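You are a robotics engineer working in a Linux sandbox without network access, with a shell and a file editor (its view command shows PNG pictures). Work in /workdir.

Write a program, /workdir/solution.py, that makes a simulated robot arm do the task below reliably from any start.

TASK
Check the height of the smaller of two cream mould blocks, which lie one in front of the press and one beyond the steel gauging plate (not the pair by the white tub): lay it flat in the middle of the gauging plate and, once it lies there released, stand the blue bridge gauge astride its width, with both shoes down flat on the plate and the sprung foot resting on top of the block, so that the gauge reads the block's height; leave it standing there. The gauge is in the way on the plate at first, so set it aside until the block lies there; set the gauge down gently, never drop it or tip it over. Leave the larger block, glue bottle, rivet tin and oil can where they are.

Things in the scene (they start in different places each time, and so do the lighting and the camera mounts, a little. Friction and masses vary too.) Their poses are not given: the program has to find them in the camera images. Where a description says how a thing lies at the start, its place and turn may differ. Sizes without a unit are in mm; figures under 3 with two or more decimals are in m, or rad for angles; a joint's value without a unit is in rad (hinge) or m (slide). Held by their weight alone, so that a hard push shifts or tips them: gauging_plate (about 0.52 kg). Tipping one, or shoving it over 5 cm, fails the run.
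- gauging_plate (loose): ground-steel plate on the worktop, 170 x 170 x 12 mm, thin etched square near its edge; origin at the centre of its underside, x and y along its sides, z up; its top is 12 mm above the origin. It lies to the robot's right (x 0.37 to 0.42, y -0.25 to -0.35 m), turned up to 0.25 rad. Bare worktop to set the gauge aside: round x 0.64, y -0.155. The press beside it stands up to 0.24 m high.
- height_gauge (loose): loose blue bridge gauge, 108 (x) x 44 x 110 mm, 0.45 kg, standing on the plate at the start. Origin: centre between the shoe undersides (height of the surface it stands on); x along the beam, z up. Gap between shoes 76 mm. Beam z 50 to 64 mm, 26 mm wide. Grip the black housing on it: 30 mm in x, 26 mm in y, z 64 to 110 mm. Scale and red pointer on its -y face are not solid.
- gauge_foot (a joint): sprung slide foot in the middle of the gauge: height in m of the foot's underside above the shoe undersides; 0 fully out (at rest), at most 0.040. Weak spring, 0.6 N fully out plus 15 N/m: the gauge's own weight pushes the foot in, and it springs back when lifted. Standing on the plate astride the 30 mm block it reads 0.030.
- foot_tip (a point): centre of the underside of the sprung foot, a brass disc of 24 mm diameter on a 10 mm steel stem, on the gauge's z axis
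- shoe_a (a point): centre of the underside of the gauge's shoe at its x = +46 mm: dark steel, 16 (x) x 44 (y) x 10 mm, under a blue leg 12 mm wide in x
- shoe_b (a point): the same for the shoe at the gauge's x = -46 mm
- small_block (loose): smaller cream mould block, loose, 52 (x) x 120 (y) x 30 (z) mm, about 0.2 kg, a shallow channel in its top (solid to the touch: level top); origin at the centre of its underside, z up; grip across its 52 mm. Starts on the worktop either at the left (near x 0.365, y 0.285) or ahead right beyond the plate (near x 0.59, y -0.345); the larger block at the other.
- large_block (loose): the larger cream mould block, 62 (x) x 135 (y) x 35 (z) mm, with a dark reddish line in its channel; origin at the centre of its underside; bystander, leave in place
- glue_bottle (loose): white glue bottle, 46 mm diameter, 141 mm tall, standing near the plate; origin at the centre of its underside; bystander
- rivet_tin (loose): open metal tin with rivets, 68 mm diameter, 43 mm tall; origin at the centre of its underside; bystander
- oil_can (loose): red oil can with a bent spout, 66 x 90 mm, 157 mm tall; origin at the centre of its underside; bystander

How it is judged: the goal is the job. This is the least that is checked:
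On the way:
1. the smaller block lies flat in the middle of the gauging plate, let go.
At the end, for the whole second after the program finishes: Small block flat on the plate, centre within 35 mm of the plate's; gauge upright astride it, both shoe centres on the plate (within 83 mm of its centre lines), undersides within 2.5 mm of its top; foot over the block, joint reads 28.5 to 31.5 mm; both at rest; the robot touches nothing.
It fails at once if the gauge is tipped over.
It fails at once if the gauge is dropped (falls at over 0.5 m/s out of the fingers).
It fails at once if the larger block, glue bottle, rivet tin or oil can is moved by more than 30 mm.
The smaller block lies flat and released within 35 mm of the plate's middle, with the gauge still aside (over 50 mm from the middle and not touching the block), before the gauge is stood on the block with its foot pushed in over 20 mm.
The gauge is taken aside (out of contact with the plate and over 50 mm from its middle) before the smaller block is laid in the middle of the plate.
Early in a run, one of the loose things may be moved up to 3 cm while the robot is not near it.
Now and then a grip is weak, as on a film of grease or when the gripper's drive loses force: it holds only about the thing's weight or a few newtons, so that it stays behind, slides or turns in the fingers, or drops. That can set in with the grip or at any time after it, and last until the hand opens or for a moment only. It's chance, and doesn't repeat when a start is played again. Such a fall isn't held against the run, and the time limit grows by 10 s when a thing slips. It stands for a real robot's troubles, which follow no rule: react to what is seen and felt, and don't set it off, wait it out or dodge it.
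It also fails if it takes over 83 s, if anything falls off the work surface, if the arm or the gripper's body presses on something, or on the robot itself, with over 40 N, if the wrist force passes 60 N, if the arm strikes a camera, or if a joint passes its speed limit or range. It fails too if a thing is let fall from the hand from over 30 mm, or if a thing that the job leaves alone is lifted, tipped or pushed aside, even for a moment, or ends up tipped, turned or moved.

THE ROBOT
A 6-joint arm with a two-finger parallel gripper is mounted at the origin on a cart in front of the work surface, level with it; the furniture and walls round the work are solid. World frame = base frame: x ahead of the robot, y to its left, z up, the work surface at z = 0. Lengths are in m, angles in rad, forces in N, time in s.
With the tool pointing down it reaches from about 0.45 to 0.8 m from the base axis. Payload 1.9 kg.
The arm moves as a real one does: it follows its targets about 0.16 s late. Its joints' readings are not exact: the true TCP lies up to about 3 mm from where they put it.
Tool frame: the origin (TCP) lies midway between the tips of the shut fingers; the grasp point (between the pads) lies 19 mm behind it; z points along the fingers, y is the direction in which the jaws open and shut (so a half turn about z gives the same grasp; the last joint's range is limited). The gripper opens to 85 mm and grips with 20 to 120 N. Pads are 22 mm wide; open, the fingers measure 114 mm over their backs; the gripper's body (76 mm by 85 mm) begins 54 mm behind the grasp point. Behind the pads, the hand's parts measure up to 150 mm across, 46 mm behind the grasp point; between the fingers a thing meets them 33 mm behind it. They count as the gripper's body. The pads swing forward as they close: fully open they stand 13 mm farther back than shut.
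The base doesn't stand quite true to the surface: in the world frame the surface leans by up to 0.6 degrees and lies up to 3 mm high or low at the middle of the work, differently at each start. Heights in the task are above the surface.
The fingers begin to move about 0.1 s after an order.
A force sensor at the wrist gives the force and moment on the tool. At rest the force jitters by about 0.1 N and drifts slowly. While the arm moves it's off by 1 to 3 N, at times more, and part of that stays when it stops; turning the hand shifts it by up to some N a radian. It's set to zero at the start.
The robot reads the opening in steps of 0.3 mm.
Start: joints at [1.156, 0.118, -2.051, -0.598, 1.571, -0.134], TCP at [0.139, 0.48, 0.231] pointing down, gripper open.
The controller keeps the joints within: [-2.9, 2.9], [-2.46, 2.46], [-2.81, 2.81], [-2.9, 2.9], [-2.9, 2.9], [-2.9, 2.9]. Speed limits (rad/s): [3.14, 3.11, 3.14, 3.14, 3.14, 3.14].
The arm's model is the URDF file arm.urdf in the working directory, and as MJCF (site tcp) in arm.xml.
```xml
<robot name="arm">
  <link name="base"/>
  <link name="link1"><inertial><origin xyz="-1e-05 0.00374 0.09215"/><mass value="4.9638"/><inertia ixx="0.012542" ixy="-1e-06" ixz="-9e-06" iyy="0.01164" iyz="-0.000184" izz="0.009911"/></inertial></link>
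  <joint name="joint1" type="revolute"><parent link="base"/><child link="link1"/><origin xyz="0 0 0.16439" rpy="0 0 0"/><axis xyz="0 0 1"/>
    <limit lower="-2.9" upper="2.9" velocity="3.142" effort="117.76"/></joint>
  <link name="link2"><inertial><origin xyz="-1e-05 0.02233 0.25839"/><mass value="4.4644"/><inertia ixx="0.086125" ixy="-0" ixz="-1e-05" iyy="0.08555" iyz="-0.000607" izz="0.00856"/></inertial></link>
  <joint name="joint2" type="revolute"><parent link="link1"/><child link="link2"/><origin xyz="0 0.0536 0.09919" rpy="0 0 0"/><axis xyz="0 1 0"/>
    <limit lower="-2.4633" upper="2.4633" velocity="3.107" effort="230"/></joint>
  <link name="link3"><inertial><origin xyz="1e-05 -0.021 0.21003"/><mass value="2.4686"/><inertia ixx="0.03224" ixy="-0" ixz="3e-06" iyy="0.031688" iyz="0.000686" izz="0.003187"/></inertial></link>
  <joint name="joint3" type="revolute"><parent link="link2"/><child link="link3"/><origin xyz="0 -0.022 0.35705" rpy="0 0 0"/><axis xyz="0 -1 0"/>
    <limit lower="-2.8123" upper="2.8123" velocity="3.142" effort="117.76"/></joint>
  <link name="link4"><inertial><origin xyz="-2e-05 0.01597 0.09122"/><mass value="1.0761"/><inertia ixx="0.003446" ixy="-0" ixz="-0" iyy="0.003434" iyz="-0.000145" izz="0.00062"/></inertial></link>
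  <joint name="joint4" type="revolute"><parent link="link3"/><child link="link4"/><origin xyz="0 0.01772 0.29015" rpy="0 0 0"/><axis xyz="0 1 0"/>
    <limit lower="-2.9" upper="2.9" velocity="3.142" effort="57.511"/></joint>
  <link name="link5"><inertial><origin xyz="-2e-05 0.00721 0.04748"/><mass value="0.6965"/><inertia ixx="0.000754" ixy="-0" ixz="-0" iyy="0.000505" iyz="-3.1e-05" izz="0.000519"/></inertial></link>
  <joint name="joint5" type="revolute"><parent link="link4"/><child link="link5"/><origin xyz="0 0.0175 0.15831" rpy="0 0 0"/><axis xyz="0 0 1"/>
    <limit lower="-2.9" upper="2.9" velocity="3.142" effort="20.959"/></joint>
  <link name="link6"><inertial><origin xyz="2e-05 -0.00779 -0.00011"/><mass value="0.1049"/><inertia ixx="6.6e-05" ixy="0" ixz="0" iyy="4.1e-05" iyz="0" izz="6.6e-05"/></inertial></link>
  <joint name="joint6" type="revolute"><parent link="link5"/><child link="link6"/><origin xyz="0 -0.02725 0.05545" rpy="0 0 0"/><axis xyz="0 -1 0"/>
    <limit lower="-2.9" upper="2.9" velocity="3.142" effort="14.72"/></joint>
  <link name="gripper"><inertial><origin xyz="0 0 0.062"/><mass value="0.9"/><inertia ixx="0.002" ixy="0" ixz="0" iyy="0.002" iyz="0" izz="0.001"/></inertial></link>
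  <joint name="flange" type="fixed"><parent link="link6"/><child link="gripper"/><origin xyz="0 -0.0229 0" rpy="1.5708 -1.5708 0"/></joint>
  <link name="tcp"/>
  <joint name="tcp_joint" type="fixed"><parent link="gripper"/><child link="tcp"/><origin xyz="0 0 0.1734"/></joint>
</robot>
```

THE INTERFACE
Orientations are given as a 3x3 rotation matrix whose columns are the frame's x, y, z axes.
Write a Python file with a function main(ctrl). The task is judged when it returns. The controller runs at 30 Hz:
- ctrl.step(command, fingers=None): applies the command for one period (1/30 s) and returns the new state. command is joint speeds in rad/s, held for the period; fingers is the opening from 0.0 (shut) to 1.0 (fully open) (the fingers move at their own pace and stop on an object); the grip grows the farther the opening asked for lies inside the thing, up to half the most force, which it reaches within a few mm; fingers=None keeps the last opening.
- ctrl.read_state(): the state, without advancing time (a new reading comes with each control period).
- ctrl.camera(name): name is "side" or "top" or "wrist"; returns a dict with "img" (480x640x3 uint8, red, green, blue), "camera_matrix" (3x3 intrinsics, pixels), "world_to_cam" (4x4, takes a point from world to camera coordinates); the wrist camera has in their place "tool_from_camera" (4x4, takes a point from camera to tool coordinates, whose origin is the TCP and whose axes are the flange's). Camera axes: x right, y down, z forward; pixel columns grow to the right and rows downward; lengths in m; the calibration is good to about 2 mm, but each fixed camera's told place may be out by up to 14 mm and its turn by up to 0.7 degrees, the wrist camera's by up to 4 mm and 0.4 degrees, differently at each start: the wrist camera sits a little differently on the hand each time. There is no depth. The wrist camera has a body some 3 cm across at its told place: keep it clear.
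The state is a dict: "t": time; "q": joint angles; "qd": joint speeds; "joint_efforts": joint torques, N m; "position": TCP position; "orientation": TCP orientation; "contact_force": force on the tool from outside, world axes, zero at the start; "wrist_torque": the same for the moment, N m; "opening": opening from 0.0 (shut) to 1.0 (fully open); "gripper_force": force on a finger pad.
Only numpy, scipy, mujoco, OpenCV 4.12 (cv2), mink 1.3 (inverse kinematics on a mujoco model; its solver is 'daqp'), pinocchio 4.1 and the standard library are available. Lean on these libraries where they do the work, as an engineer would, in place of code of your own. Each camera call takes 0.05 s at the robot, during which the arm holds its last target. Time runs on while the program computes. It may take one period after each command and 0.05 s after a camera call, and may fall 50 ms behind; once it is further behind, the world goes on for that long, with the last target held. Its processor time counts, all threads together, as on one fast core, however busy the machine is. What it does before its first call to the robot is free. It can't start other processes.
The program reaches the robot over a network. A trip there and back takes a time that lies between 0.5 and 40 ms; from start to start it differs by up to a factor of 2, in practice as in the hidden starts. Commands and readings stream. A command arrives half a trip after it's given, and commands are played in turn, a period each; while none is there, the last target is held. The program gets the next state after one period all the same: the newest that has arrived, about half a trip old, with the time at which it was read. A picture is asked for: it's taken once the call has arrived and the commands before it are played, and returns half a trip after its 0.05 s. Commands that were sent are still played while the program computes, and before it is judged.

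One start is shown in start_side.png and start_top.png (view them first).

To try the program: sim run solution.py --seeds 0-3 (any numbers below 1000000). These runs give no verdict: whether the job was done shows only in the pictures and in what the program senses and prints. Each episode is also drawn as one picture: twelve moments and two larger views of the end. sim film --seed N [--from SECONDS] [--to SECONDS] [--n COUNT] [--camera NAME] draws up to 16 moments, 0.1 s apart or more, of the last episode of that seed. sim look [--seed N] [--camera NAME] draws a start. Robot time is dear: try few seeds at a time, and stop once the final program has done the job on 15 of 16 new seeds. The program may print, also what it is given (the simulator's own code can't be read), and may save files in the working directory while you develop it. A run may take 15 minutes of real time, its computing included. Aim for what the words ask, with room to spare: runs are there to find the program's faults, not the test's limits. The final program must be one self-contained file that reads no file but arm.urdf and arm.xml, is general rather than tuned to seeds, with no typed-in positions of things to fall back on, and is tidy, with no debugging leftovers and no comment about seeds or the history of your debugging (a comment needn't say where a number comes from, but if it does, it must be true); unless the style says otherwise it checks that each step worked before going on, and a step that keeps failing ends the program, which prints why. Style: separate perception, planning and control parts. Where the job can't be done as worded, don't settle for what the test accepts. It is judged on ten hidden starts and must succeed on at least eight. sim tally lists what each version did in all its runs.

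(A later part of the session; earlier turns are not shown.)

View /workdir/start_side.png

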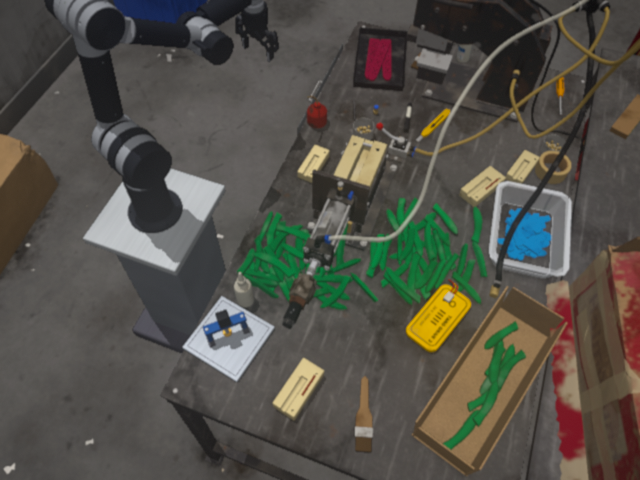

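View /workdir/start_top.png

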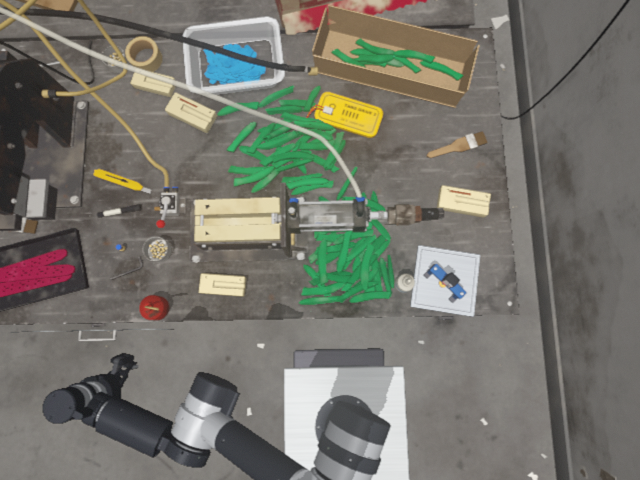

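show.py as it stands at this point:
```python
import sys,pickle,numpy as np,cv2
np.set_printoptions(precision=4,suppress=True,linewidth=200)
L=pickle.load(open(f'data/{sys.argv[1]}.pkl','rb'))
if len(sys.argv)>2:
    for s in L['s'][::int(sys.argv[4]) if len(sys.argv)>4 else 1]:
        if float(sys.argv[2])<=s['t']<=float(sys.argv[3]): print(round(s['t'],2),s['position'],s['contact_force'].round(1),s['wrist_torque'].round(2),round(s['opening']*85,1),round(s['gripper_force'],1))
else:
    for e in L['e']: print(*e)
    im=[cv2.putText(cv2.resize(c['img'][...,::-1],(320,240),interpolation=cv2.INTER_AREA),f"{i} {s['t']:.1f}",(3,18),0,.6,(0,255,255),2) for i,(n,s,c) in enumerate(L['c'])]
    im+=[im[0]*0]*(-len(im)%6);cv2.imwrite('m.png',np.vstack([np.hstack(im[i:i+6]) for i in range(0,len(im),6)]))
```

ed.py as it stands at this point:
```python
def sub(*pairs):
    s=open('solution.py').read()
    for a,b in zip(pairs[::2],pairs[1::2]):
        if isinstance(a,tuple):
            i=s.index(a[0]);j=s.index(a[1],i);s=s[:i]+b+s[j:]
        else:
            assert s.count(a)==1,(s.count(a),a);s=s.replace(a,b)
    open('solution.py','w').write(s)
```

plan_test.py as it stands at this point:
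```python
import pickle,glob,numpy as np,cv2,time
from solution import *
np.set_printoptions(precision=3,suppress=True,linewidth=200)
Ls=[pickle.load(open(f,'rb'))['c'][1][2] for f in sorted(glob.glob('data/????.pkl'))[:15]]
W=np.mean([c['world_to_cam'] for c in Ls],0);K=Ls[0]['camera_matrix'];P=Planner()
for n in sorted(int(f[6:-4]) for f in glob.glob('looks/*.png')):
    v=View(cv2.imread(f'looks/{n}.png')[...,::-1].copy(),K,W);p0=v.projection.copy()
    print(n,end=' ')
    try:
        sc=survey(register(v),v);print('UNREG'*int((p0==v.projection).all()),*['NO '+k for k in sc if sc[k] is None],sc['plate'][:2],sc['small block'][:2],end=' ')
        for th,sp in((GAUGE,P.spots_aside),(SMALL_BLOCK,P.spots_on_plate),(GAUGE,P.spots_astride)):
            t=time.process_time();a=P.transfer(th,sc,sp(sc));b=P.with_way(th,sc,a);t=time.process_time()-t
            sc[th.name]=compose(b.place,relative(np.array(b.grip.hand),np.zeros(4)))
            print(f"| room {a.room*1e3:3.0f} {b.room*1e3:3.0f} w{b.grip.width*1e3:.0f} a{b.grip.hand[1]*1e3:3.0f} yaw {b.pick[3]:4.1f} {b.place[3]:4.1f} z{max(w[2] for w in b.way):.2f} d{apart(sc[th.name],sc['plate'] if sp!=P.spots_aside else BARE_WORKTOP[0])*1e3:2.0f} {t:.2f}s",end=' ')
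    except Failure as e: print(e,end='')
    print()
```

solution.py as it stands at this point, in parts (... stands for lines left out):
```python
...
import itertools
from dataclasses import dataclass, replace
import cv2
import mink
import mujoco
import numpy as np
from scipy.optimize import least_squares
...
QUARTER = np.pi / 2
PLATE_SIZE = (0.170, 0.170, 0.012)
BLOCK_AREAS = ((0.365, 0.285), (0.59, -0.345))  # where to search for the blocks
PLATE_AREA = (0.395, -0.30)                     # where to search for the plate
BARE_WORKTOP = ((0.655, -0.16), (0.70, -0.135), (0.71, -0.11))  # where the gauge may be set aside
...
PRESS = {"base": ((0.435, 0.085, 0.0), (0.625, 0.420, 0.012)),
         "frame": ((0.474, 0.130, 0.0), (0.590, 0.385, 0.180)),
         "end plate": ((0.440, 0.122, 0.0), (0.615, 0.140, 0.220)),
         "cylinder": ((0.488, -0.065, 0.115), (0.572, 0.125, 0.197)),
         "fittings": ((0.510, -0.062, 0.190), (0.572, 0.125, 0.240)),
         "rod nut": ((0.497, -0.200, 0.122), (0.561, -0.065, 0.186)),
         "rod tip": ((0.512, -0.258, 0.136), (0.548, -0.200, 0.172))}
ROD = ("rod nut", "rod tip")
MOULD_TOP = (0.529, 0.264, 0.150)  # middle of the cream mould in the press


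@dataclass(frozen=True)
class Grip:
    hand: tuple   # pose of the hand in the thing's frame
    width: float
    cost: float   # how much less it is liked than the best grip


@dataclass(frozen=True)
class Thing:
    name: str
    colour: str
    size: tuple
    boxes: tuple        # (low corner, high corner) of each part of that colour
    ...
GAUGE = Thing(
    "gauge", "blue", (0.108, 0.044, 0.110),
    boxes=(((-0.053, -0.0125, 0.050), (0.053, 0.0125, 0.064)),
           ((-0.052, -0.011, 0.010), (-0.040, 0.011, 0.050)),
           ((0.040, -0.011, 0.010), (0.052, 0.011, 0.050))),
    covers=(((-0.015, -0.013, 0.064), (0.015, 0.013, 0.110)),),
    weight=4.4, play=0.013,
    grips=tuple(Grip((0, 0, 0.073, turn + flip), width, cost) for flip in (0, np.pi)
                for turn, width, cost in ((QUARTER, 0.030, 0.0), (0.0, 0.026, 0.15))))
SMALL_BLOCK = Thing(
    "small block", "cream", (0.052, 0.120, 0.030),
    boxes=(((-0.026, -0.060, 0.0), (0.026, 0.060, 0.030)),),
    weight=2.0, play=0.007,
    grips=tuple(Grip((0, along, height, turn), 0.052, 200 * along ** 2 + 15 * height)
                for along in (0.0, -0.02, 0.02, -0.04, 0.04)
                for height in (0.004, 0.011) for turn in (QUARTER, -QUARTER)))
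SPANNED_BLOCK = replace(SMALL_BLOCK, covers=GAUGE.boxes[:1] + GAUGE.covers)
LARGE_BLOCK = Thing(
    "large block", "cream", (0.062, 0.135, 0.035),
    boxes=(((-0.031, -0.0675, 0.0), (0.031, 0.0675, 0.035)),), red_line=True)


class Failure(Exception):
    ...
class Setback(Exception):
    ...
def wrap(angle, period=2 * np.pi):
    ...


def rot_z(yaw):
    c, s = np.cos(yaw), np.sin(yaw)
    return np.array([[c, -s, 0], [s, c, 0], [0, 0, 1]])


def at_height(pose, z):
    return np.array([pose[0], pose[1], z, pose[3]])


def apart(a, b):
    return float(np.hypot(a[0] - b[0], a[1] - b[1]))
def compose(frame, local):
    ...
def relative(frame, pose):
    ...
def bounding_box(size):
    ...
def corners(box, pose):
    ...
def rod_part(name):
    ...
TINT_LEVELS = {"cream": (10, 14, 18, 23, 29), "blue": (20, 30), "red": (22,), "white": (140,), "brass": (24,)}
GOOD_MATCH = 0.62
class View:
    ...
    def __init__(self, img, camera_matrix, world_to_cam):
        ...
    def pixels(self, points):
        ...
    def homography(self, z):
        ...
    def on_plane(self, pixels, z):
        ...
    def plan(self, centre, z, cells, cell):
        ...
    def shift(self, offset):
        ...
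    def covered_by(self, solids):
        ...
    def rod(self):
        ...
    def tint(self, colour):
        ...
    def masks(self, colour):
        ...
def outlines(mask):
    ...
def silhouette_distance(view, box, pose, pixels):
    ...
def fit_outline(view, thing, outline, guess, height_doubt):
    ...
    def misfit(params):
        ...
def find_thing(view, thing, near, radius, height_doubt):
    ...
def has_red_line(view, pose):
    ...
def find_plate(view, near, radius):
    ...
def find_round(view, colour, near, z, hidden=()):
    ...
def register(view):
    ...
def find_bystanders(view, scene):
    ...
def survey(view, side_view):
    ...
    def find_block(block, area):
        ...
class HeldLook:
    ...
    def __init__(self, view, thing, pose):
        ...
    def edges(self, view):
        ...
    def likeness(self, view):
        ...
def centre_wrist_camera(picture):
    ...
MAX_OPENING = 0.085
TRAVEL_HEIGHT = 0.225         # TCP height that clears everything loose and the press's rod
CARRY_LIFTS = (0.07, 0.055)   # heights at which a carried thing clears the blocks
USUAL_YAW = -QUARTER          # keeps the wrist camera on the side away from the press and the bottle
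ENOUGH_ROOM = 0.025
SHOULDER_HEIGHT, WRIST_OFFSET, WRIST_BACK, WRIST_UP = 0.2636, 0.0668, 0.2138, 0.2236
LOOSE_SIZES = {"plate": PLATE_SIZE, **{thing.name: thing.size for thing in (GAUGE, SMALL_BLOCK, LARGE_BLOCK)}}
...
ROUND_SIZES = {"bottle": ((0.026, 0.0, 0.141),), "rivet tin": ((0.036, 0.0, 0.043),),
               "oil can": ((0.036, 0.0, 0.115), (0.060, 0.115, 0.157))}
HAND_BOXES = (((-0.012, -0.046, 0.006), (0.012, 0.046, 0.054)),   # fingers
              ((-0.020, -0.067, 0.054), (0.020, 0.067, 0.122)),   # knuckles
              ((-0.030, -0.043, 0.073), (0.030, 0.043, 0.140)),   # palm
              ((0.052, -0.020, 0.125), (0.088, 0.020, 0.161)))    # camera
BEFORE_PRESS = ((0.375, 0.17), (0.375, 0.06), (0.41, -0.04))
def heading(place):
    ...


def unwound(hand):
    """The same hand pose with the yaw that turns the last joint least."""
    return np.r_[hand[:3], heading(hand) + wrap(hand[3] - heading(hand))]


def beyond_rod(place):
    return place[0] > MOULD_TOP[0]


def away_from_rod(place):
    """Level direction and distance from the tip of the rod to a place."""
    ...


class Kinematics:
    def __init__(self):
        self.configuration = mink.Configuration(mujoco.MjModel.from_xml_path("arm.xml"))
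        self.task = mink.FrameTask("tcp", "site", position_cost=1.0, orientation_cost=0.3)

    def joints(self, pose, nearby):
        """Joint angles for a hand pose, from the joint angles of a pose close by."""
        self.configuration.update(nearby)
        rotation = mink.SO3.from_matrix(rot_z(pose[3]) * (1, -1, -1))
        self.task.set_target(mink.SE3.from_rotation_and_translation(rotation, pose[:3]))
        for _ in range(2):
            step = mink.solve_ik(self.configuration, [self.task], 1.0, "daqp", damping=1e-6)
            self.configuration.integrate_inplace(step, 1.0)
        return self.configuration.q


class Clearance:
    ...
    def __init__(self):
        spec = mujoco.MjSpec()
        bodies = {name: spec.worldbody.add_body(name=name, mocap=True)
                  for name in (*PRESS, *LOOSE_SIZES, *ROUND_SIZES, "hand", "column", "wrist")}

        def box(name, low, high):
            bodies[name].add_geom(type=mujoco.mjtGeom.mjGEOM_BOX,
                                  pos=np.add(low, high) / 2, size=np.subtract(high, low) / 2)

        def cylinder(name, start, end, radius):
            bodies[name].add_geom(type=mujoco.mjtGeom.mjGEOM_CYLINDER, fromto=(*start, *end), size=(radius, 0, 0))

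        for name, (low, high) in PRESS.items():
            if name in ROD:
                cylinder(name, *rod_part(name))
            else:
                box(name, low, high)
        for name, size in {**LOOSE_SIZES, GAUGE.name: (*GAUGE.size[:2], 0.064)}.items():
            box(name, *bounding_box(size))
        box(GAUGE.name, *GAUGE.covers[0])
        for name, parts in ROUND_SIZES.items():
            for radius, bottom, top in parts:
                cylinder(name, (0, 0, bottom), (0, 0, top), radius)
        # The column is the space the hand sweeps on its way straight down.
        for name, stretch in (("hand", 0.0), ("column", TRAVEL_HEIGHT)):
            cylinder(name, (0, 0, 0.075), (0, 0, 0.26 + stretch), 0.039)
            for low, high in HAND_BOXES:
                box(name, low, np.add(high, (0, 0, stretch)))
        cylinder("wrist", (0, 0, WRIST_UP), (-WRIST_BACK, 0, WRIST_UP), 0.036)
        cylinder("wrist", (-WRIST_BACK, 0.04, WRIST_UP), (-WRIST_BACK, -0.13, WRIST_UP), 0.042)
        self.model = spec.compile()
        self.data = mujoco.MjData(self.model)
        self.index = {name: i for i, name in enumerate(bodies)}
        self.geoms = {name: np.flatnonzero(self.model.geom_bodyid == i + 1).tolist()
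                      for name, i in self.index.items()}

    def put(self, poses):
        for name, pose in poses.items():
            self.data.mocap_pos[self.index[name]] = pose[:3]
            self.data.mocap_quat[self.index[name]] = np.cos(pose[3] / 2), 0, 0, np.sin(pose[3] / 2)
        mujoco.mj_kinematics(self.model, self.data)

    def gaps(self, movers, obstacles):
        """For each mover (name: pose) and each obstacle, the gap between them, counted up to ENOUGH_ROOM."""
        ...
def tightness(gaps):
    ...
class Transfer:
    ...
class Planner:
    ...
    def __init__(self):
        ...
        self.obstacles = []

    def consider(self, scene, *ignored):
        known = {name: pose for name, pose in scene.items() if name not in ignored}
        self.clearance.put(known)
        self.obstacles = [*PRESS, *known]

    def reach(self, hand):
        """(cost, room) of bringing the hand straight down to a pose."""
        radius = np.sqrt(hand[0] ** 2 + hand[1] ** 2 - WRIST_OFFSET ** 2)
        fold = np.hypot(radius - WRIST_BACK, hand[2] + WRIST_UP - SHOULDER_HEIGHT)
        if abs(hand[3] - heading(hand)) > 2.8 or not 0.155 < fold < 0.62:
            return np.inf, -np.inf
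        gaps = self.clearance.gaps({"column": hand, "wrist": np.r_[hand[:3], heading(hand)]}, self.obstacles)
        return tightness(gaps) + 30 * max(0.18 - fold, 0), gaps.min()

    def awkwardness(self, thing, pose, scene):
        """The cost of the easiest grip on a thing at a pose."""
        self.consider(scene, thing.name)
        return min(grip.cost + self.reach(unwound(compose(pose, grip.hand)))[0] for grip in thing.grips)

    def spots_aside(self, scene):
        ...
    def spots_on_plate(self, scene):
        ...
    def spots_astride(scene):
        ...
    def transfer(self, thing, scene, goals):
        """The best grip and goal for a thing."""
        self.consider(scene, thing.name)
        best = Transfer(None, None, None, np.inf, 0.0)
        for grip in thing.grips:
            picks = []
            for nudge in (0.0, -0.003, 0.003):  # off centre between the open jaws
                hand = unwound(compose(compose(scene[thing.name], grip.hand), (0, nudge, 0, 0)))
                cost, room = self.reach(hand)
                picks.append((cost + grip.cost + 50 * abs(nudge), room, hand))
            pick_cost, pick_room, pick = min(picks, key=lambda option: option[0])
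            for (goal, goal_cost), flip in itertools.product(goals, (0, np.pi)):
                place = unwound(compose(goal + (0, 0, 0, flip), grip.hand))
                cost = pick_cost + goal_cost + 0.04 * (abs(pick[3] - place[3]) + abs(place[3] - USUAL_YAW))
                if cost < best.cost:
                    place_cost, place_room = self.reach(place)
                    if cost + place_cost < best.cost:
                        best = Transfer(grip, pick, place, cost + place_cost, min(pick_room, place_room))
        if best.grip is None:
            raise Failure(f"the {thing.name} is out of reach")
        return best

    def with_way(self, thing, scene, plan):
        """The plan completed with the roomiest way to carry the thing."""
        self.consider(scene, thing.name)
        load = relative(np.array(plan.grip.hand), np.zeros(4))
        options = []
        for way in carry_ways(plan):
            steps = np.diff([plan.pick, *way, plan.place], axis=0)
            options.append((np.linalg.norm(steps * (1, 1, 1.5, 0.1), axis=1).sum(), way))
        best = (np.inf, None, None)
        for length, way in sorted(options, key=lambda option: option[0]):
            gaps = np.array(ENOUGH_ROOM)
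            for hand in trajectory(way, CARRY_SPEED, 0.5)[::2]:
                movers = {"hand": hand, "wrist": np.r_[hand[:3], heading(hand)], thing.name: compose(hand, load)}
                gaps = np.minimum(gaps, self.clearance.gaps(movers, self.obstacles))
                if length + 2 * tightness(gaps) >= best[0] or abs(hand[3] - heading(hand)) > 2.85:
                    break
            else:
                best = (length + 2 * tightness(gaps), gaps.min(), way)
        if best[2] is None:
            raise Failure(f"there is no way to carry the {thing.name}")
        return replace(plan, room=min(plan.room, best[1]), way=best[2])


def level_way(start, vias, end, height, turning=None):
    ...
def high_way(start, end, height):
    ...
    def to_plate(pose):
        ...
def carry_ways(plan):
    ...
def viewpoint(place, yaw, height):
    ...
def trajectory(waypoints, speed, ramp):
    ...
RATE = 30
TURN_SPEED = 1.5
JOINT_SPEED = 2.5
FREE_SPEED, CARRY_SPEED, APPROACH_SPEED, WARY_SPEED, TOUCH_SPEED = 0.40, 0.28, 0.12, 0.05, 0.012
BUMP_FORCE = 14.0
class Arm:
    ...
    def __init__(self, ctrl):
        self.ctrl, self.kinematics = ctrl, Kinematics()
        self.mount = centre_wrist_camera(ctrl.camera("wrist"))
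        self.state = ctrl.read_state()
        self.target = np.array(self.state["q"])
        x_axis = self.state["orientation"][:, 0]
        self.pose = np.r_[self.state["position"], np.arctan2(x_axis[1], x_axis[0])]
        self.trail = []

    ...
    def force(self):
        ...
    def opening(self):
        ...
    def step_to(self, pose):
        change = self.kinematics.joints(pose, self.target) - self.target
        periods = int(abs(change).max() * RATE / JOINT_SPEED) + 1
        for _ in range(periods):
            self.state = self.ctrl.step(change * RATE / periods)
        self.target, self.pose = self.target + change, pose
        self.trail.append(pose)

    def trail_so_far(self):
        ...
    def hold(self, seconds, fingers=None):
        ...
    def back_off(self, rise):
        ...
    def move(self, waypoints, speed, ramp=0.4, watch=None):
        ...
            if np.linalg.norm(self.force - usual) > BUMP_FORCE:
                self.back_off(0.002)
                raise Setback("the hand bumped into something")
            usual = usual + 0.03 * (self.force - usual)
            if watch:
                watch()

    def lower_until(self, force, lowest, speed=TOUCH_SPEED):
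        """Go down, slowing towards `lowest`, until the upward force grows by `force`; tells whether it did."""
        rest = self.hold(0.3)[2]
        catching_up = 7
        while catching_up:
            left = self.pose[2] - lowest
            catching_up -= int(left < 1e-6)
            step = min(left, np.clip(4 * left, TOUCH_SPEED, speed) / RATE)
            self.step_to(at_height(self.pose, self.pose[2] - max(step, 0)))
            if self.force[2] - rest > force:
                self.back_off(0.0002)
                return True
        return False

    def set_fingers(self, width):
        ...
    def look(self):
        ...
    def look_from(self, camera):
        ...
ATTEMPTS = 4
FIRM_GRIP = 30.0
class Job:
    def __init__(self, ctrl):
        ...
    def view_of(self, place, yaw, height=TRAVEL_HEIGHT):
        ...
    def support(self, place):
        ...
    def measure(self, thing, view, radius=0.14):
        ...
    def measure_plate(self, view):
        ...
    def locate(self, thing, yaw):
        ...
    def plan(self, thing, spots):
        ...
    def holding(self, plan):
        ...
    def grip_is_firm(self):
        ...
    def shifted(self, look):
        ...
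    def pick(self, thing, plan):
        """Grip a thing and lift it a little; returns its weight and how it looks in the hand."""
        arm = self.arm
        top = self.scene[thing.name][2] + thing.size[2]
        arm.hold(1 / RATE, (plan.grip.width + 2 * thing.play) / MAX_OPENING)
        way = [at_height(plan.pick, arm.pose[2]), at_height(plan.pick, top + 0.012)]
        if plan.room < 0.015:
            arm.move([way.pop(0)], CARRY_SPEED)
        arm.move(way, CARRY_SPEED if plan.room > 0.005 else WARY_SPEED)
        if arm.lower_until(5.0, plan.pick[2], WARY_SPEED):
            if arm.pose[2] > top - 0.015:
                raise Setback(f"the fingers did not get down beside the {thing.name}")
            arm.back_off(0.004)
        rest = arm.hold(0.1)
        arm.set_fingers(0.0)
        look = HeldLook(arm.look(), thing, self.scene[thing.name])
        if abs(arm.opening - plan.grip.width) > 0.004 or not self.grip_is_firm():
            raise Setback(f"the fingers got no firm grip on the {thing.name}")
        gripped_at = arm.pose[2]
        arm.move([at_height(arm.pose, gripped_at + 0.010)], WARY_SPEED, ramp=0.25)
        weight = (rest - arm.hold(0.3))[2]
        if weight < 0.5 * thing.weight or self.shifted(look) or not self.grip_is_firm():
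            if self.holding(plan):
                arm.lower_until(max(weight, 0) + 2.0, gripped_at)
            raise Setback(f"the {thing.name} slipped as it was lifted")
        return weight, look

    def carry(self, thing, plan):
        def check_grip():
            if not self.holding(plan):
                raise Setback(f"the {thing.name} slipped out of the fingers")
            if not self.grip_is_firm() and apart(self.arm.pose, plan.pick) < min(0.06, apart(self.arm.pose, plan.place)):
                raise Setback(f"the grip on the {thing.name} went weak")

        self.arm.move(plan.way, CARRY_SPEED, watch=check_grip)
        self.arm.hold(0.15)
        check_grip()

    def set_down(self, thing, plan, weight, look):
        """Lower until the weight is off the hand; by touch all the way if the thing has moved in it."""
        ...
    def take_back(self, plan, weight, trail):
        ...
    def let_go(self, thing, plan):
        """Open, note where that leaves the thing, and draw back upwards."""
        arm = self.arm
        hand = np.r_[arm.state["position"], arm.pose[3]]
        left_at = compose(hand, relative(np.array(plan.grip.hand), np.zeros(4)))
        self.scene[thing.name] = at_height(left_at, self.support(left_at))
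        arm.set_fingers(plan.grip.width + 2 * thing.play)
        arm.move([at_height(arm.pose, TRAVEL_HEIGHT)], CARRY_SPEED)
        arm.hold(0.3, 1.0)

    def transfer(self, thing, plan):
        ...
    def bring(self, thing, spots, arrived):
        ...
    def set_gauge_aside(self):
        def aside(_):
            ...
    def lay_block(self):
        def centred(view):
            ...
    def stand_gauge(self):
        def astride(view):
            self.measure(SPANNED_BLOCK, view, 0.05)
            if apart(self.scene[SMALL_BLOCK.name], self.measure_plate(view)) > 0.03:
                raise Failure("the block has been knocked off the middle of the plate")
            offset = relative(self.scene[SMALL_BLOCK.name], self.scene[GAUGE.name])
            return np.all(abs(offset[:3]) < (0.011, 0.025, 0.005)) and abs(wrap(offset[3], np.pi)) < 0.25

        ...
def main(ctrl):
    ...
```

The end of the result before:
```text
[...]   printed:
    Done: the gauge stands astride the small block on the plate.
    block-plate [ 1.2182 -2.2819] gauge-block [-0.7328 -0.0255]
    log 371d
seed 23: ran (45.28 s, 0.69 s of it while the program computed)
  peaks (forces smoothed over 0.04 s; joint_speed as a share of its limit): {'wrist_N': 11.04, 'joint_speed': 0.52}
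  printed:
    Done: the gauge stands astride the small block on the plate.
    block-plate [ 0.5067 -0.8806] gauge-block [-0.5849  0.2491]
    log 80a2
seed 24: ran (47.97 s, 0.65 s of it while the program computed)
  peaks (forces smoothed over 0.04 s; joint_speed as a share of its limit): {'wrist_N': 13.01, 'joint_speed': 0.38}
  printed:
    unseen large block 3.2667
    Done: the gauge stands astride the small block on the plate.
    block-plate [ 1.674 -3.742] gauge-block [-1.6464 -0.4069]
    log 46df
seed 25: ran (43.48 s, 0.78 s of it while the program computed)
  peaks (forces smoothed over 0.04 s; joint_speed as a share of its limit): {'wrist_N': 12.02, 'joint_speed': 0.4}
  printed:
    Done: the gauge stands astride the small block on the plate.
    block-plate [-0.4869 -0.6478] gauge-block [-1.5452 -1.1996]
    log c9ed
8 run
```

```bash
cd /workdir; python show.py cc57 | tail -5; cat > dbg3.py <<'E'
import pickle,numpy as np
from solution import *
np.set_printoptions(precision=3,suppress=True,linewidth=200)
sc=pickle.load(open('data/cc57.pkl','rb'))['scene'];P=Planner();P.consider(sc,'small block');print(sc)
for g in SMALL_BLOCK.grips:
    h=unwound(compose(sc['small block'],g.hand));G=P.clearance.gaps({'column':h,'hand':h,'wrist':np.r_[h[:3],heading(h)]},P.obstacles);print(h,G.min(1),[P.obstacles[j] for j in G.argmin(1)])
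E
python dbg3.py
```

View /workdir/m.png

```text
15.9 measure ('gauge', True, array([ 0.7011, -0.1353, -0.0005,  0.0025]))
17.63 measure_plate ('[ 0.391 -0.304  0.     0.075]', array([ 0.392 , -0.2636,  0.2252]))
17.63 transfer ('Transfer(grip=Grip(hand=(0, 0.04, 0.004, 1.5707963267948966), width=0.052, cost=0.38), pick=array([ 0.5664, -0.2832,  0.0037, -1.9435]), place=array([ 0.394 , -0.3439,  0.016 , -1.4958]), cost=np.float64(3.3776369877663366), room=np.float64(-0.016642247008340667), way=None)', array([ 0.392 , -0.2636,  0.2252]))
19.0 measure ('small block', True, array([ 0.5795, -0.2445,  0.0001,  2.7754]))
19.02 transfer ('Transfer(grip=Grip(hand=(0, 0.04, 0.004, 1.5707963267948966), width=0.052, cost=0.38), pick=array([ 0.5679, -0.2829,  0.0041, -1.937 ]), place=array([ 0.394 , -0.3439,  0.016 , -1.4958]), cost=np.float64(3.3894891424720788), room=np.float64(-0.016789101474243784), way=None)', array([ 0.6303, -0.2214,  0.2266]))
{'plate': array([ 0.391, -0.304,  0.   ,  0.075]), 'gauge': array([ 0.701, -0.135, -0.   ,  0.003]), 'small block': array([ 0.579, -0.244,  0.   ,  2.775]), 'large block': array([ 0.36 ,  0.26 , -0.   ,  2.949]), 'bottle': array([ 0.367, -0.159,  0.   ,  0.   ]), 'oil can': array([0.311, 0.503, 0.   , 0.   ]), 'rivet tin': array([0.448, 0.503, 0.   , 0.   ])}
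[ 0.579 -0.244  0.004 -1.937] [-0.038 -0.008  0.008] ['rod tip', 'rod tip', 'rod nut']
[ 0.579 -0.244  0.004  1.205] [-0.038 -0.008  0.008] ['rod tip', 'rod tip', 'rod nut']
[ 0.579 -0.244  0.011 -1.937] [-0.038 -0.015  0.015] ['rod tip', 'rod tip', 'rod nut']
[ 0.579 -0.244  0.011  1.205] [-0.038 -0.015  0.015] ['rod tip', 'rod tip', 'rod nut']
[ 0.587 -0.226  0.004 -1.937] [-0.03  -0.008  0.006] ['rod tip', 'rod nut', 'rod nut']
[ 0.587 -0.226  0.004  1.205] [-0.03  -0.008  0.006] ['rod tip', 'rod nut', 'rod nut']
[ 0.587 -0.226  0.011 -1.937] [-0.03  -0.012  0.013] ['rod tip', 'rod tip', 'rod nut']
[ 0.587 -0.226  0.011  1.205] [-0.03  -0.012  0.013] ['rod tip', 'rod tip', 'rod nut']
[ 0.572 -0.263  0.004 -1.937] [-0.037 -0.014  0.015] ['rod tip', 'rod tip', 'rod nut']
[ 0.572 -0.263  0.004  1.205] [-0.037 -0.014  0.015] ['rod tip', 'rod tip', 'rod nut']
[ 0.572 -0.263  0.011 -1.937] [-0.037 -0.015  0.021] ['rod tip', 'rod tip', 'rod nut']
[ 0.572 -0.263  0.011  1.205] [-0.037 -0.015  0.021] ['rod tip', 'rod tip', 'rod nut']
[ 0.594 -0.207  0.004 -1.937] [-0.034 -0.008  0.006] ['rod nut', 'rod nut', 'rod nut']
[ 0.594 -0.207  0.004  1.205] [-0.034 -0.008  0.006] ['rod nut', 'rod nut', 'rod nut']
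[ 0.594 -0.207  0.011 -1.937] [-0.034 -0.011  0.013] ['rod nut', 'rod nut', 'rod nut']
[ 0.594 -0.207  0.011  1.205] [-0.034 -0.011  0.013] ['rod nut', 'rod nut', 'rod nut']
[ 0.565 -0.282  0.004 -1.937] [-0.018 -0.01   0.02 ] ['rod tip', 'rod tip', 'rod tip']
[ 0.565 -0.282  0.004  1.205] [-0.018 -0.01   0.02 ] ['rod tip', 'rod tip', 'rod tip']
[ 0.565 -0.282  0.011 -1.937] [-0.018 -0.015  0.025] ['rod tip', 'rod tip', 'base']
[ 0.565 -0.282  0.011  1.205] [-0.018 -0.015  0.025] ['rod tip', 'rod tip', 'base']
```

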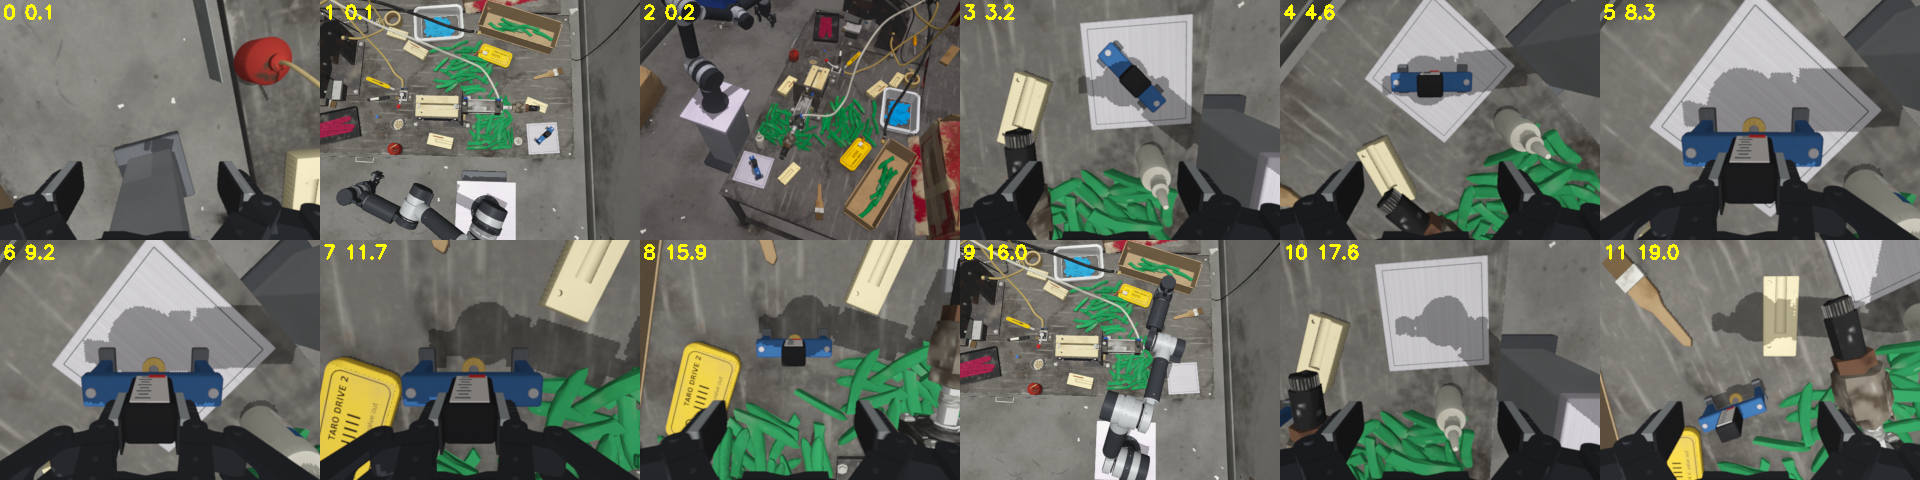

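```bash
cd /workdir; cp solution.py v8.py; python - <<'E'
from ed import sub
sub('''    cost: float   # how much less it is liked than the best grip
''','''    cost: float   # how much less it is liked than the best grip
    lean: float = 0.0  # tilt of the hand about the axis of its jaws
''',
('    grips=tuple(Grip((0, along','SPANNED_BLOCK'),'''    grips=tuple(Grip((0, end * along, height, side * QUARTER), 0.052,
                     200 * along ** 2 + 15 * height + 0.7 * lean, end * side * lean)
                for along, height, lean in [*itertools.product((0.0, 0.02, 0.04), (0.004, 0.011), [0.0]),
                                            (0.035, 0.009, 0.45)]
                for end in (1, -1) for side in (1, -1)))
''',
'def at_height','''def tilted(yaw, lean):
    """Rotation by `yaw` about z, then by `lean` about the turned y axis."""
    c, s = np.cos(lean), np.sin(lean)
    return rot_z(yaw) @ np.array([[c, 0, s], [0, 1, 0], [-s, 0, c]])


def at_height''',
'def beyond_rod','''def drawn_back(hand, lean, z):
    """The hand pose moved back along the tool's axis to height z."""
    return compose(at_height(hand, z), ((z - hand[2]) * np.tan(lean), 0, 0, 0))


def wrist_pose(hand, lean):
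    """Pose and pitch of the link that carries the hand."""
    up = tilted(hand[3], lean)[:, 2]
    top = hand[:3] + WRIST_UP * up
    return np.r_[top, heading(top), np.arctan2(up @ rot_z(heading(top))[:, 0], up[2])]


def beyond_rod''',
'def joints(self, pose, nearby)','def joints(self, pose, lean, nearby)',
'rot_z(pose[3]) * (1, -1, -1)','tilted(pose[3], lean) * (1, -1, -1)',
'joints(pose, self.target)','joints(pose, self.lean, self.target)',
'        self.trail = []\n','        self.lean = 0.0\n        self.trail = []\n',
'    def lower_until','''    def lean_to(self, lean):
        if lean != self.lean:
            for *_, self.lean in trajectory([(0, 0, 0, self.lean), (0, 0, 0, lean)], FREE_SPEED, 0.7):
                self.step_to(self.pose)

    def lower_until''',
'''            for *_, self.lean in trajectory([(0, 0, 0, self.lean), (0, 0, 0, lean)], FREE_SPEED, 0.7):
''','''            start = self.lean
            for share in (1 - np.cos(np.linspace(0, np.pi, 24))) / 2:
                self.lean = (1 - share) * start + share * lean
''',
('        cylinder("wrist", (0, 0','        self.model = spec'),'''        cylinder("wrist", (0, 0, 0), (-WRIST_BACK, 0, 0), 0.036)
        cylinder("wrist", (-WRIST_BACK, 0.04, 0), (-WRIST_BACK, -0.13, 0), 0.042)
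''',
'''    def put(self, poses):
''','''    def put(self, poses):
        """Place shapes by name; a fifth number after a pose is a lean."""
''',
'            self.data.mocap_quat[self.index[name]] = np.cos(pose[3] / 2), 0, 0, np.sin(pose[3] / 2)\n',
'            mujoco.mju_euler2Quat(self.data.mocap_quat[self.index[name]], np.array([*pose[3:], 0.0, 0.0][:3]), "zyx")\n',
('    def reach(self','        return tightness(gaps) + 30'),'''    def reach(self, hand, lean):
        """(cost, room) of bringing the hand down along its axis to a pose."""
        wrist = wrist_pose(hand, lean)
        x, y, z = wrist[:3] - WRIST_BACK * tilted(*wrist[3:])[:, 0]
        fold = np.sqrt(abs(x ** 2 + y ** 2 - WRIST_OFFSET ** 2) + (z - SHOULDER_HEIGHT) ** 2)
        if abs(hand[3] - wrist[3]) > 2.8 or not 0.155 < fold < 0.62:
            return np.inf, -np.inf
        gaps = self.clearance.gaps({"column": np.r_[hand, lean], "wrist": wrist}, self.obstacles)
''',
'self.reach(unwound(compose(pose, grip.hand)))','self.reach(unwound(compose(pose, grip.hand)), grip.lean)',
'self.reach(hand)','self.reach(hand, grip.lean)','self.reach(place)','self.reach(place, grip.lean)',
'movers = {"hand": hand, "wrist": np.r_[hand[:3], heading(hand)], thing.name: compose(hand, load)}',
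'movers = {"hand": np.r_[hand, lean], "wrist": wrist_pose(hand, lean), thing.name: plan.grip.load(hand)}',
'        load = relative(np.array(plan.grip.hand), np.zeros(4))\n','        lean = plan.grip.lean\n',
'''axis of its jaws
''','''axis of its jaws

    def load(self, hand):
        """The gripped thing's pose for a hand pose."""
        return compose(hand, relative(np.array(self.hand), np.zeros(4)))
''',
'''        hand = np.r_[arm.state["position"], arm.pose[3]]
        left_at = compose(hand, relative(np.array(plan.grip.hand), np.zeros(4)))
''','''        left_at = plan.grip.load(np.r_[arm.state["position"], arm.pose[3]])
''',
('        way = [at_height(plan.pick, arm.pose[2])','        arm.move(way, CARRY'),'''        way = [drawn_back(plan.pick, plan.grip.lean, z) for z in (arm.pose[2], top + 0.012)]
        if plan.room < 0.015 or plan.grip.lean:
            arm.move([way.pop(0)], CARRY_SPEED)
            arm.lean_to(plan.grip.lean)
            way.append(at_height(plan.pick, top + 0.012))
''',
'''        arm.move([at_height(arm.pose, TRAVEL_HEIGHT)], CARRY_SPEED)
''','''        arm.move([drawn_back(arm.pose, arm.lean, TRAVEL_HEIGHT)], CARRY_SPEED)
        arm.lean_to(0.0)
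''',
'on its way straight down','on its way in')
E
sed -i 's/ yaw {b.pick/ L{b.grip.lean} yaw {b.pick/' plan_test.py; python plan_test.py > pt.txt; grep -E "0.45 yaw|NO|not|room +-?[0-9] |room +[0-9]+ +-?[0-9] " pt.txt; head -4 dbg3.py > d4.py; echo "p=P.transfer(SMALL_BLOCK,sc,P.spots_on_plate(sc));print(p.room,P.with_way(SMALL_BLOCK,sc,p))" >> d4.py; python d4.py
```

```text
11  [ 0.479 -0.306] [0.35  0.273] | room   9   9 w30 a  0 L0.0 yaw -0.1 -1.6 z0.13 d51 0.05s | room  19  19 w52 a  0 L0.0 yaw -2.1 -1.7 z0.24 d 0 0.10s | room  15  15 w30 a  0 L0.0 yaw -1.6 -1.7 z0.14 d 0 0.02s 
107  [ 0.397 -0.344] [ 0.616 -0.249] | room  15  15 w30 a  0 L0.0 yaw -2.1 -1.6 z0.13 d74 0.03s | room  25  10 w52 a 35 L0.45 yaw -1.9 -1.4 z0.06 d 0 0.04s | room  15  15 w30 a  0 L0.0 yaw -1.6 -1.4 z0.14 d 0 0.04s 
110  [ 0.393 -0.266] [ 0.577 -0.254] | room  15  15 w30 a  0 L0.0 yaw -1.7 -1.6 z0.13 d51 0.04s | room  25  25 w52 a 35 L0.45 yaw -1.5 -0.9 z0.06 d 0 0.04s | room  15  15 w30 a  0 L0.0 yaw -1.6 -0.9 z0.14 d 0 0.05s 
117  [ 0.467 -0.276] [0.368 0.43 ] | room   9   9 w30 a  0 L0.0 yaw -2.9 -1.6 z0.14 d 0 0.05s | room  25  25 w52 a  0 L-0.0 yaw -1.2 -2.5 z0.24 d16 0.09s | room  25  25 w30 a  0 L0.0 yaw -1.6 -2.5 z0.14 d16 0.04s 
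149 the small block is not to be seen
156  [ 0.429 -0.346] [ 0.633 -0.202] | room  15  15 w30 a  0 L0.0 yaw -0.7 -1.6 z0.13 d74 0.03s | room  18  11 w52 a 35 L0.45 yaw -1.7 -1.8 z0.08 d 0 0.05s | room  15  15 w30 a  0 L0.0 yaw -1.6 -1.8 z0.14 d 0 0.03s 
{'plate': array([ 0.391, -0.304,  0.   ,  0.075]), 'gauge': array([ 0.701, -0.135, -0.   ,  0.003]), 'small block': array([ 0.579, -0.244,  0.   ,  2.775]), 'large block': array([ 0.36 ,  0.26 , -0.   ,  2.949]), 'bottle': array([ 0.367, -0.159,  0.   ,  0.   ]), 'oil can': array([0.311, 0.503, 0.   , 0.   ]), 'rivet tin': array([0.448, 0.503, 0.   , 0.   ])}
0.025 Transfer(grip=Grip(hand=(0, 0.035, 0.009, 1.5707963267948966), width=0.052, cost=0.6950000000000001, lean=0.45), pick=array([ 0.567, -0.277,  0.009, -1.937]), place=array([ 0.394, -0.339,  0.021, -1.496]), cost=np.float64(0.715649476648552), room=np.float64(0.008192917978128489), way=[array([ 0.567, -0.277,  0.064, -1.937]), array([ 0.394, -0.339,  0.064, -1.496])])
```

```bash
cd /workdir; python - <<'E'
from ed import sub
sub(('            gaps = np.array(ENOUGH_ROOM)','        if best[2] is None'),'''            cost, room = length, ENOUGH_ROOM
            for hand in trajectory(way, CARRY_SPEED, 0.5)[::2]:
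                movers = {"hand": np.r_[hand, lean], "wrist": wrist_pose(hand, lean), thing.name: plan.grip.load(hand)}
                gaps = self.clearance.gaps(movers, self.obstacles)
                cost, room = cost + 0.6 * tightness(gaps), min(room, gaps.min())
                if cost >= best[0] or abs(hand[3] - heading(hand)) > 2.85:
                    break
            else:
                best = (cost, room, way)
''',
'self.arm.move(plan.way, CARRY_SPEED, watch','self.arm.move(plan.way, CARRY_SPEED if plan.room > 0.012 else CARRY_SPEED / 2, watch')
E
python plan_test.py > pt.txt; grep -E "0.45 yaw|NO|not|room +-?[0-9] |room +[0-9]+ +-?[0-9] " pt.txt|cut -c1-200; python d4.py | tail -1 | cut -c180-
cat solution.py wrap.txt > dev.py; sim run dev.py --seeds 110,149
cat > inj.txt <<'E'


_carry, _n = Job.carry, [0]
def carry(self, thing, plan):
    _n[0] += 1; ctrl = self.arm.ctrl; k = [0]
    class Q:
        camera, read_state = ctrl.camera, ctrl.read_state
        def step(s, c, fingers=None):
            k[0] += 1
            if _n[0] == 3 and k[0] == 36: fingers = 0.75
            if _n[0] == 3 and k[0] == 42: fingers = 0.0
            r = dict(ctrl.step(c, fingers))
            if _n[0] == 1 and k[0] > 14: r['gripper_force'] = 12.0
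            return r
    self.arm.ctrl = Q()
    try: _carry(self, thing, plan)
    finally: self.arm.ctrl = ctrl
Job.carry = carry
E
cat solution.py inj.txt wrap.txt > fault_test.py; sim run fault_test.py --seeds 0,3
```

```text
11  [ 0.479 -0.306] [0.35  0.273] | room   9   9 w30 a  0 L0.0 yaw -0.1 -1.6 z0.14 d51 0.07s | room  19  19 w52 a  0 L0.0 yaw -2.1 -1.7 z0.24 d 0 0.10s | room  15  15 w30 a  0 L0.0 yaw -1.6 -1.7 z0.14
107  [ 0.397 -0.344] [ 0.616 -0.249] | room  15  15 w30 a  0 L0.0 yaw -2.1 -1.6 z0.13 d74 0.03s | room  25  10 w52 a 35 L0.45 yaw -1.9 -1.4 z0.06 d 0 0.05s | room  15  15 w30 a  0 L0.0 yaw -1.6 -1.4 z
110  [ 0.393 -0.266] [ 0.577 -0.254] | room  15  15 w30 a  0 L0.0 yaw -1.7 -1.6 z0.13 d51 0.04s | room  25  25 w52 a 35 L0.45 yaw -1.5 -0.9 z0.06 d 0 0.04s | room  15  15 w30 a  0 L0.0 yaw -1.6 -0.9 z
117  [ 0.467 -0.276] [0.368 0.43 ] | room   9   9 w30 a  0 L0.0 yaw -2.9 -1.6 z0.14 d 0 0.05s | room  25  25 w52 a  0 L-0.0 yaw -1.2 -2.5 z0.24 d16 0.09s | room  25  20 w30 a  0 L0.0 yaw -1.6 -2.5 z0.
149 the small block is not to be seen
156  [ 0.429 -0.346] [ 0.633 -0.202] | room  15  15 w30 a  0 L0.0 yaw -0.7 -1.6 z0.13 d74 0.03s | room  18  11 w52 a 35 L0.45 yaw -1.7 -1.8 z0.08 d 0 0.07s | room  15  15 w30 a  0 L0.0 yaw -1.6 -1.8 z
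0.394, -0.339,  0.021, -1.496]), cost=np.float64(0.715649476648552), room=np.float64(0.008221734729120855), way=[array([ 0.567, -0.277,  0.064, -1.937]), array([ 0.567, -0.32 ,  0.064, -1.85 ]), array([ 0.394, -0.339,  0.064, -1.496]), array([ 0.394, -0.339,  0.064, -1.496])])
seed 110: ran (43.38 s, 0.68 s of it while the program computed)
  peaks (forces smoothed over 0.04 s; joint_speed as a share of its limit): {'wrist_N': 8.83, 'joint_speed': 0.4}
  printed:
    Done: the gauge stands astride the small block on the plate.
    block-plate [ 0.4068 -1.2869] gauge-block [0.8557 0.0413]
    log 5160
seed 149: ran (48.33 s, 0.68 s of it while the program computed)
  peaks (forces smoothed over 0.04 s; joint_speed as a share of its limit): {'wrist_N': 14.55, 'joint_speed': 0.46}
  printed:
    Done: the gauge stands astride the small block on the plate.
    block-plate [ 0.846  -2.3898] gauge-block [0.3586 0.1785]
    log cc57
seed 110 drawn, picture: /workdir/pics/film_35_110.png
seed 149 drawn, picture: /workdir/pics/film_35_149.png
2 run
seed 0: ran (68.03 s, 0.89 s of it while the program computed)
  peaks (forces smoothed over 0.04 s; joint_speed as a share of its limit): {'wrist_N': 9.96, 'joint_speed': 0.46}
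  printed:
    At 9.5 s the grip on the gauge went weak.
    At 34.6 s the small block slipped out of the fingers.
    Done: the gauge stands astride the small block on the plate.
    block-plate [ 3.9833 -2.373 ] gauge-block [ 1.577  -0.0485]
    log 2b40
seed 3: ran (50.76 s, 0.62 s of it while the program computed)
  peaks (forces smoothed over 0.04 s; joint_speed as a share of its limit): {'wrist_N': 57.0, 'joint_speed': 0.45}
  printed:
    At 9.9 s the grip on the gauge went weak.
    At 34.5 s the hand bumped into something.
    Done: the gauge stands astride the small block on the plate.
    block-plate [14.9474  0.8945] gauge-block [1.8075 0.1982]
    log bcf7
seed 0 drawn, picture: /workdir/pics/film_37_0.png
seed 3 drawn, picture: /workdir/pics/film_37_3.png
2 run
```

```bash
cd /workdir; python show.py bcf7 33.1 35 2;  python show.py 2b40 | grep measure | cut -c1-150 | tail -9
```

View /workdir/pics/film_35_149.png

```text
33.12 [ 0.5468 -0.3535  0.0596] [-2.4 -1.3 -1.8] [ 0.01 -0.01  0.  ] 50.4 67.1
33.18 [ 0.5282 -0.3552  0.0595] [-2.3 -1.7 -3.6] [-0.   -0.01 -0.01] 50.4 67.1
33.25 [ 0.5097 -0.357   0.0595] [-0.5 -1.2 -2.4] [-0.01 -0.   -0.01] 50.4 67.1
33.32 [ 0.4911 -0.3588  0.0595] [-1.6 -4.7  0.5] [-0.01 -0.   -0.  ] 50.4 67.1
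33.38 [ 0.4725 -0.3605  0.0595] [-1.2 -2.5 -1.9] [-0.01  0.   -0.01] 50.4 67.1
33.45 [ 0.454  -0.3622  0.0595] [ 0.3 -2.9 -2.3] [-0.    0.02 -0.01] 50.4 67.1
33.52 [ 0.436  -0.3638  0.0594] [-0.8 -2.2  0.5] [-0.01  0.04 -0.  ] 50.4 67.1
33.58 [ 0.4199 -0.3651  0.0594] [-0.7 -2.5 -1.3] [-0.01  0.1   0.  ] 50.4 67.1
33.65 [ 0.4074 -0.366   0.0593] [-0.4  0.2 -0.4] [-0.02  0.08  0.  ] 52.8 0.0
33.72 [ 0.3997 -0.3669  0.0597] [-0.  -0.3 -0.1] [-0.02  0.07  0.  ] 62.1 0.0
33.78 [ 0.3959 -0.3675  0.06  ] [-0.8 -1.  -0.1] [-0.01  0.04 -0.01] 63.8 0.0
33.85 [ 0.3946 -0.368   0.0601] [-1.1 -0.6 -0.6] [-0.02  0.02 -0.01] 61.3 0.0
33.98 [ 0.3941 -0.3682  0.0603] [-0.8 -1.3 -0.3] [-0.02  0.   -0.01] 41.9 0.0
34.05 [ 0.394  -0.3682  0.0603] [-0.7 -1.3 -0.4] [-0.    0.01 -0.  ] 32.0 0.0
34.12 [ 0.394  -0.3683  0.0603] [-0.4 -1.4 -0.3] [-0.01  0.02 -0.01] 21.9 0.0
34.18 [ 0.3941 -0.3687  0.0606] [-0.5 -1.4  0.3] [-0.01  0.01 -0.  ] 12.0 0.0
34.25 [ 0.3944 -0.3691  0.0593] [-0.4 -1.1  0.2] [-0.01  0.01 -0.01] 1.9 0.0
34.32 [ 0.3943 -0.3692  0.0552] [ 0.1 -1.7 -0.4] [-0.01  0.01 -0.01] 0.0 0.0
34.38 [ 0.394  -0.369   0.0486] [-1.2 -1.9 -0.5] [-0.    0.01 -0.01] 0.0 0.0
34.45 [ 0.3935 -0.3685  0.0411] [-0.7 -2.1 -0. ] [-0.01  0.01 -0.  ] 0.0 0.0
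34.52 [ 0.3942 -0.3692  0.0364] [-11.4  14.6  75.2] [ 2.86  2.09 -0.01] 0.0 38.3
34.58 [ 0.396  -0.3715  0.0364] [-9.5 10.1 64.1] [2.21 1.63 0.  ] 0.0 32.5
34.65 [ 0.396  -0.3715  0.0366] [ 3.2 -5.7 22.1] [-0.83 -0.77  0.01] 0.0 11.2
34.72 [ 0.3949 -0.3708  0.0369] [-5.  -3.3 16.1] [-0.39  0.87 -0.03] 6.8 8.2
34.78 [ 0.3941 -0.3702  0.037 ] [-3.6 -2.3  8.2] [-0.13  0.38  0.  ] 17.0 4.4
34.85 [ 0.3937 -0.3697  0.0366] [-2.4 -1.9  3.8] [-0.06  0.23  0.  ] 26.8 2.0
34.92 [ 0.3933 -0.3692  0.036 ] [-0.4 -1.4  0.1] [-0.01  0.01 -0.  ] 37.0 0.0
34.98 [ 0.393  -0.3688  0.0357] [-0.5 -1.4 -0.5] [-0.01  0.01 -0.01] 46.8 0.0
36.8 measure ('small block', True, array([0.3893, 0.179 , 0.0005, 0.2652]))
36.83 measure_plate ('[ 0.411 -0.336  0.     0.025]', array([ 0.4096, -0.2949,  0.301 ]))
41.2 measure ('small block', True, array([0.387 , 0.1787, 0.0005, 0.2669]))
54.3 measure ('small block', True, array([ 0.413 , -0.3379,  0.0118,  0.0101]))
54.27 measure_plate ('[ 0.409 -0.336  0.     0.025]', array([ 0.4109, -0.3164,  0.2249]))
55.8 measure ('gauge', True, array([ 0.6569, -0.1609, -0.0005, -0.0002]))
66.4 measure ('gauge', True, array([ 0.4146, -0.3383,  0.0115,  0.0164]))
66.4 measure ('small block', True, array([ 0.413 , -0.3383,  0.0115,  0.0115]))
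66.44 measure_plate ('[ 0.409 -0.336  0.     0.025]', array([ 0.4133, -0.3384,  0.2249]))
```

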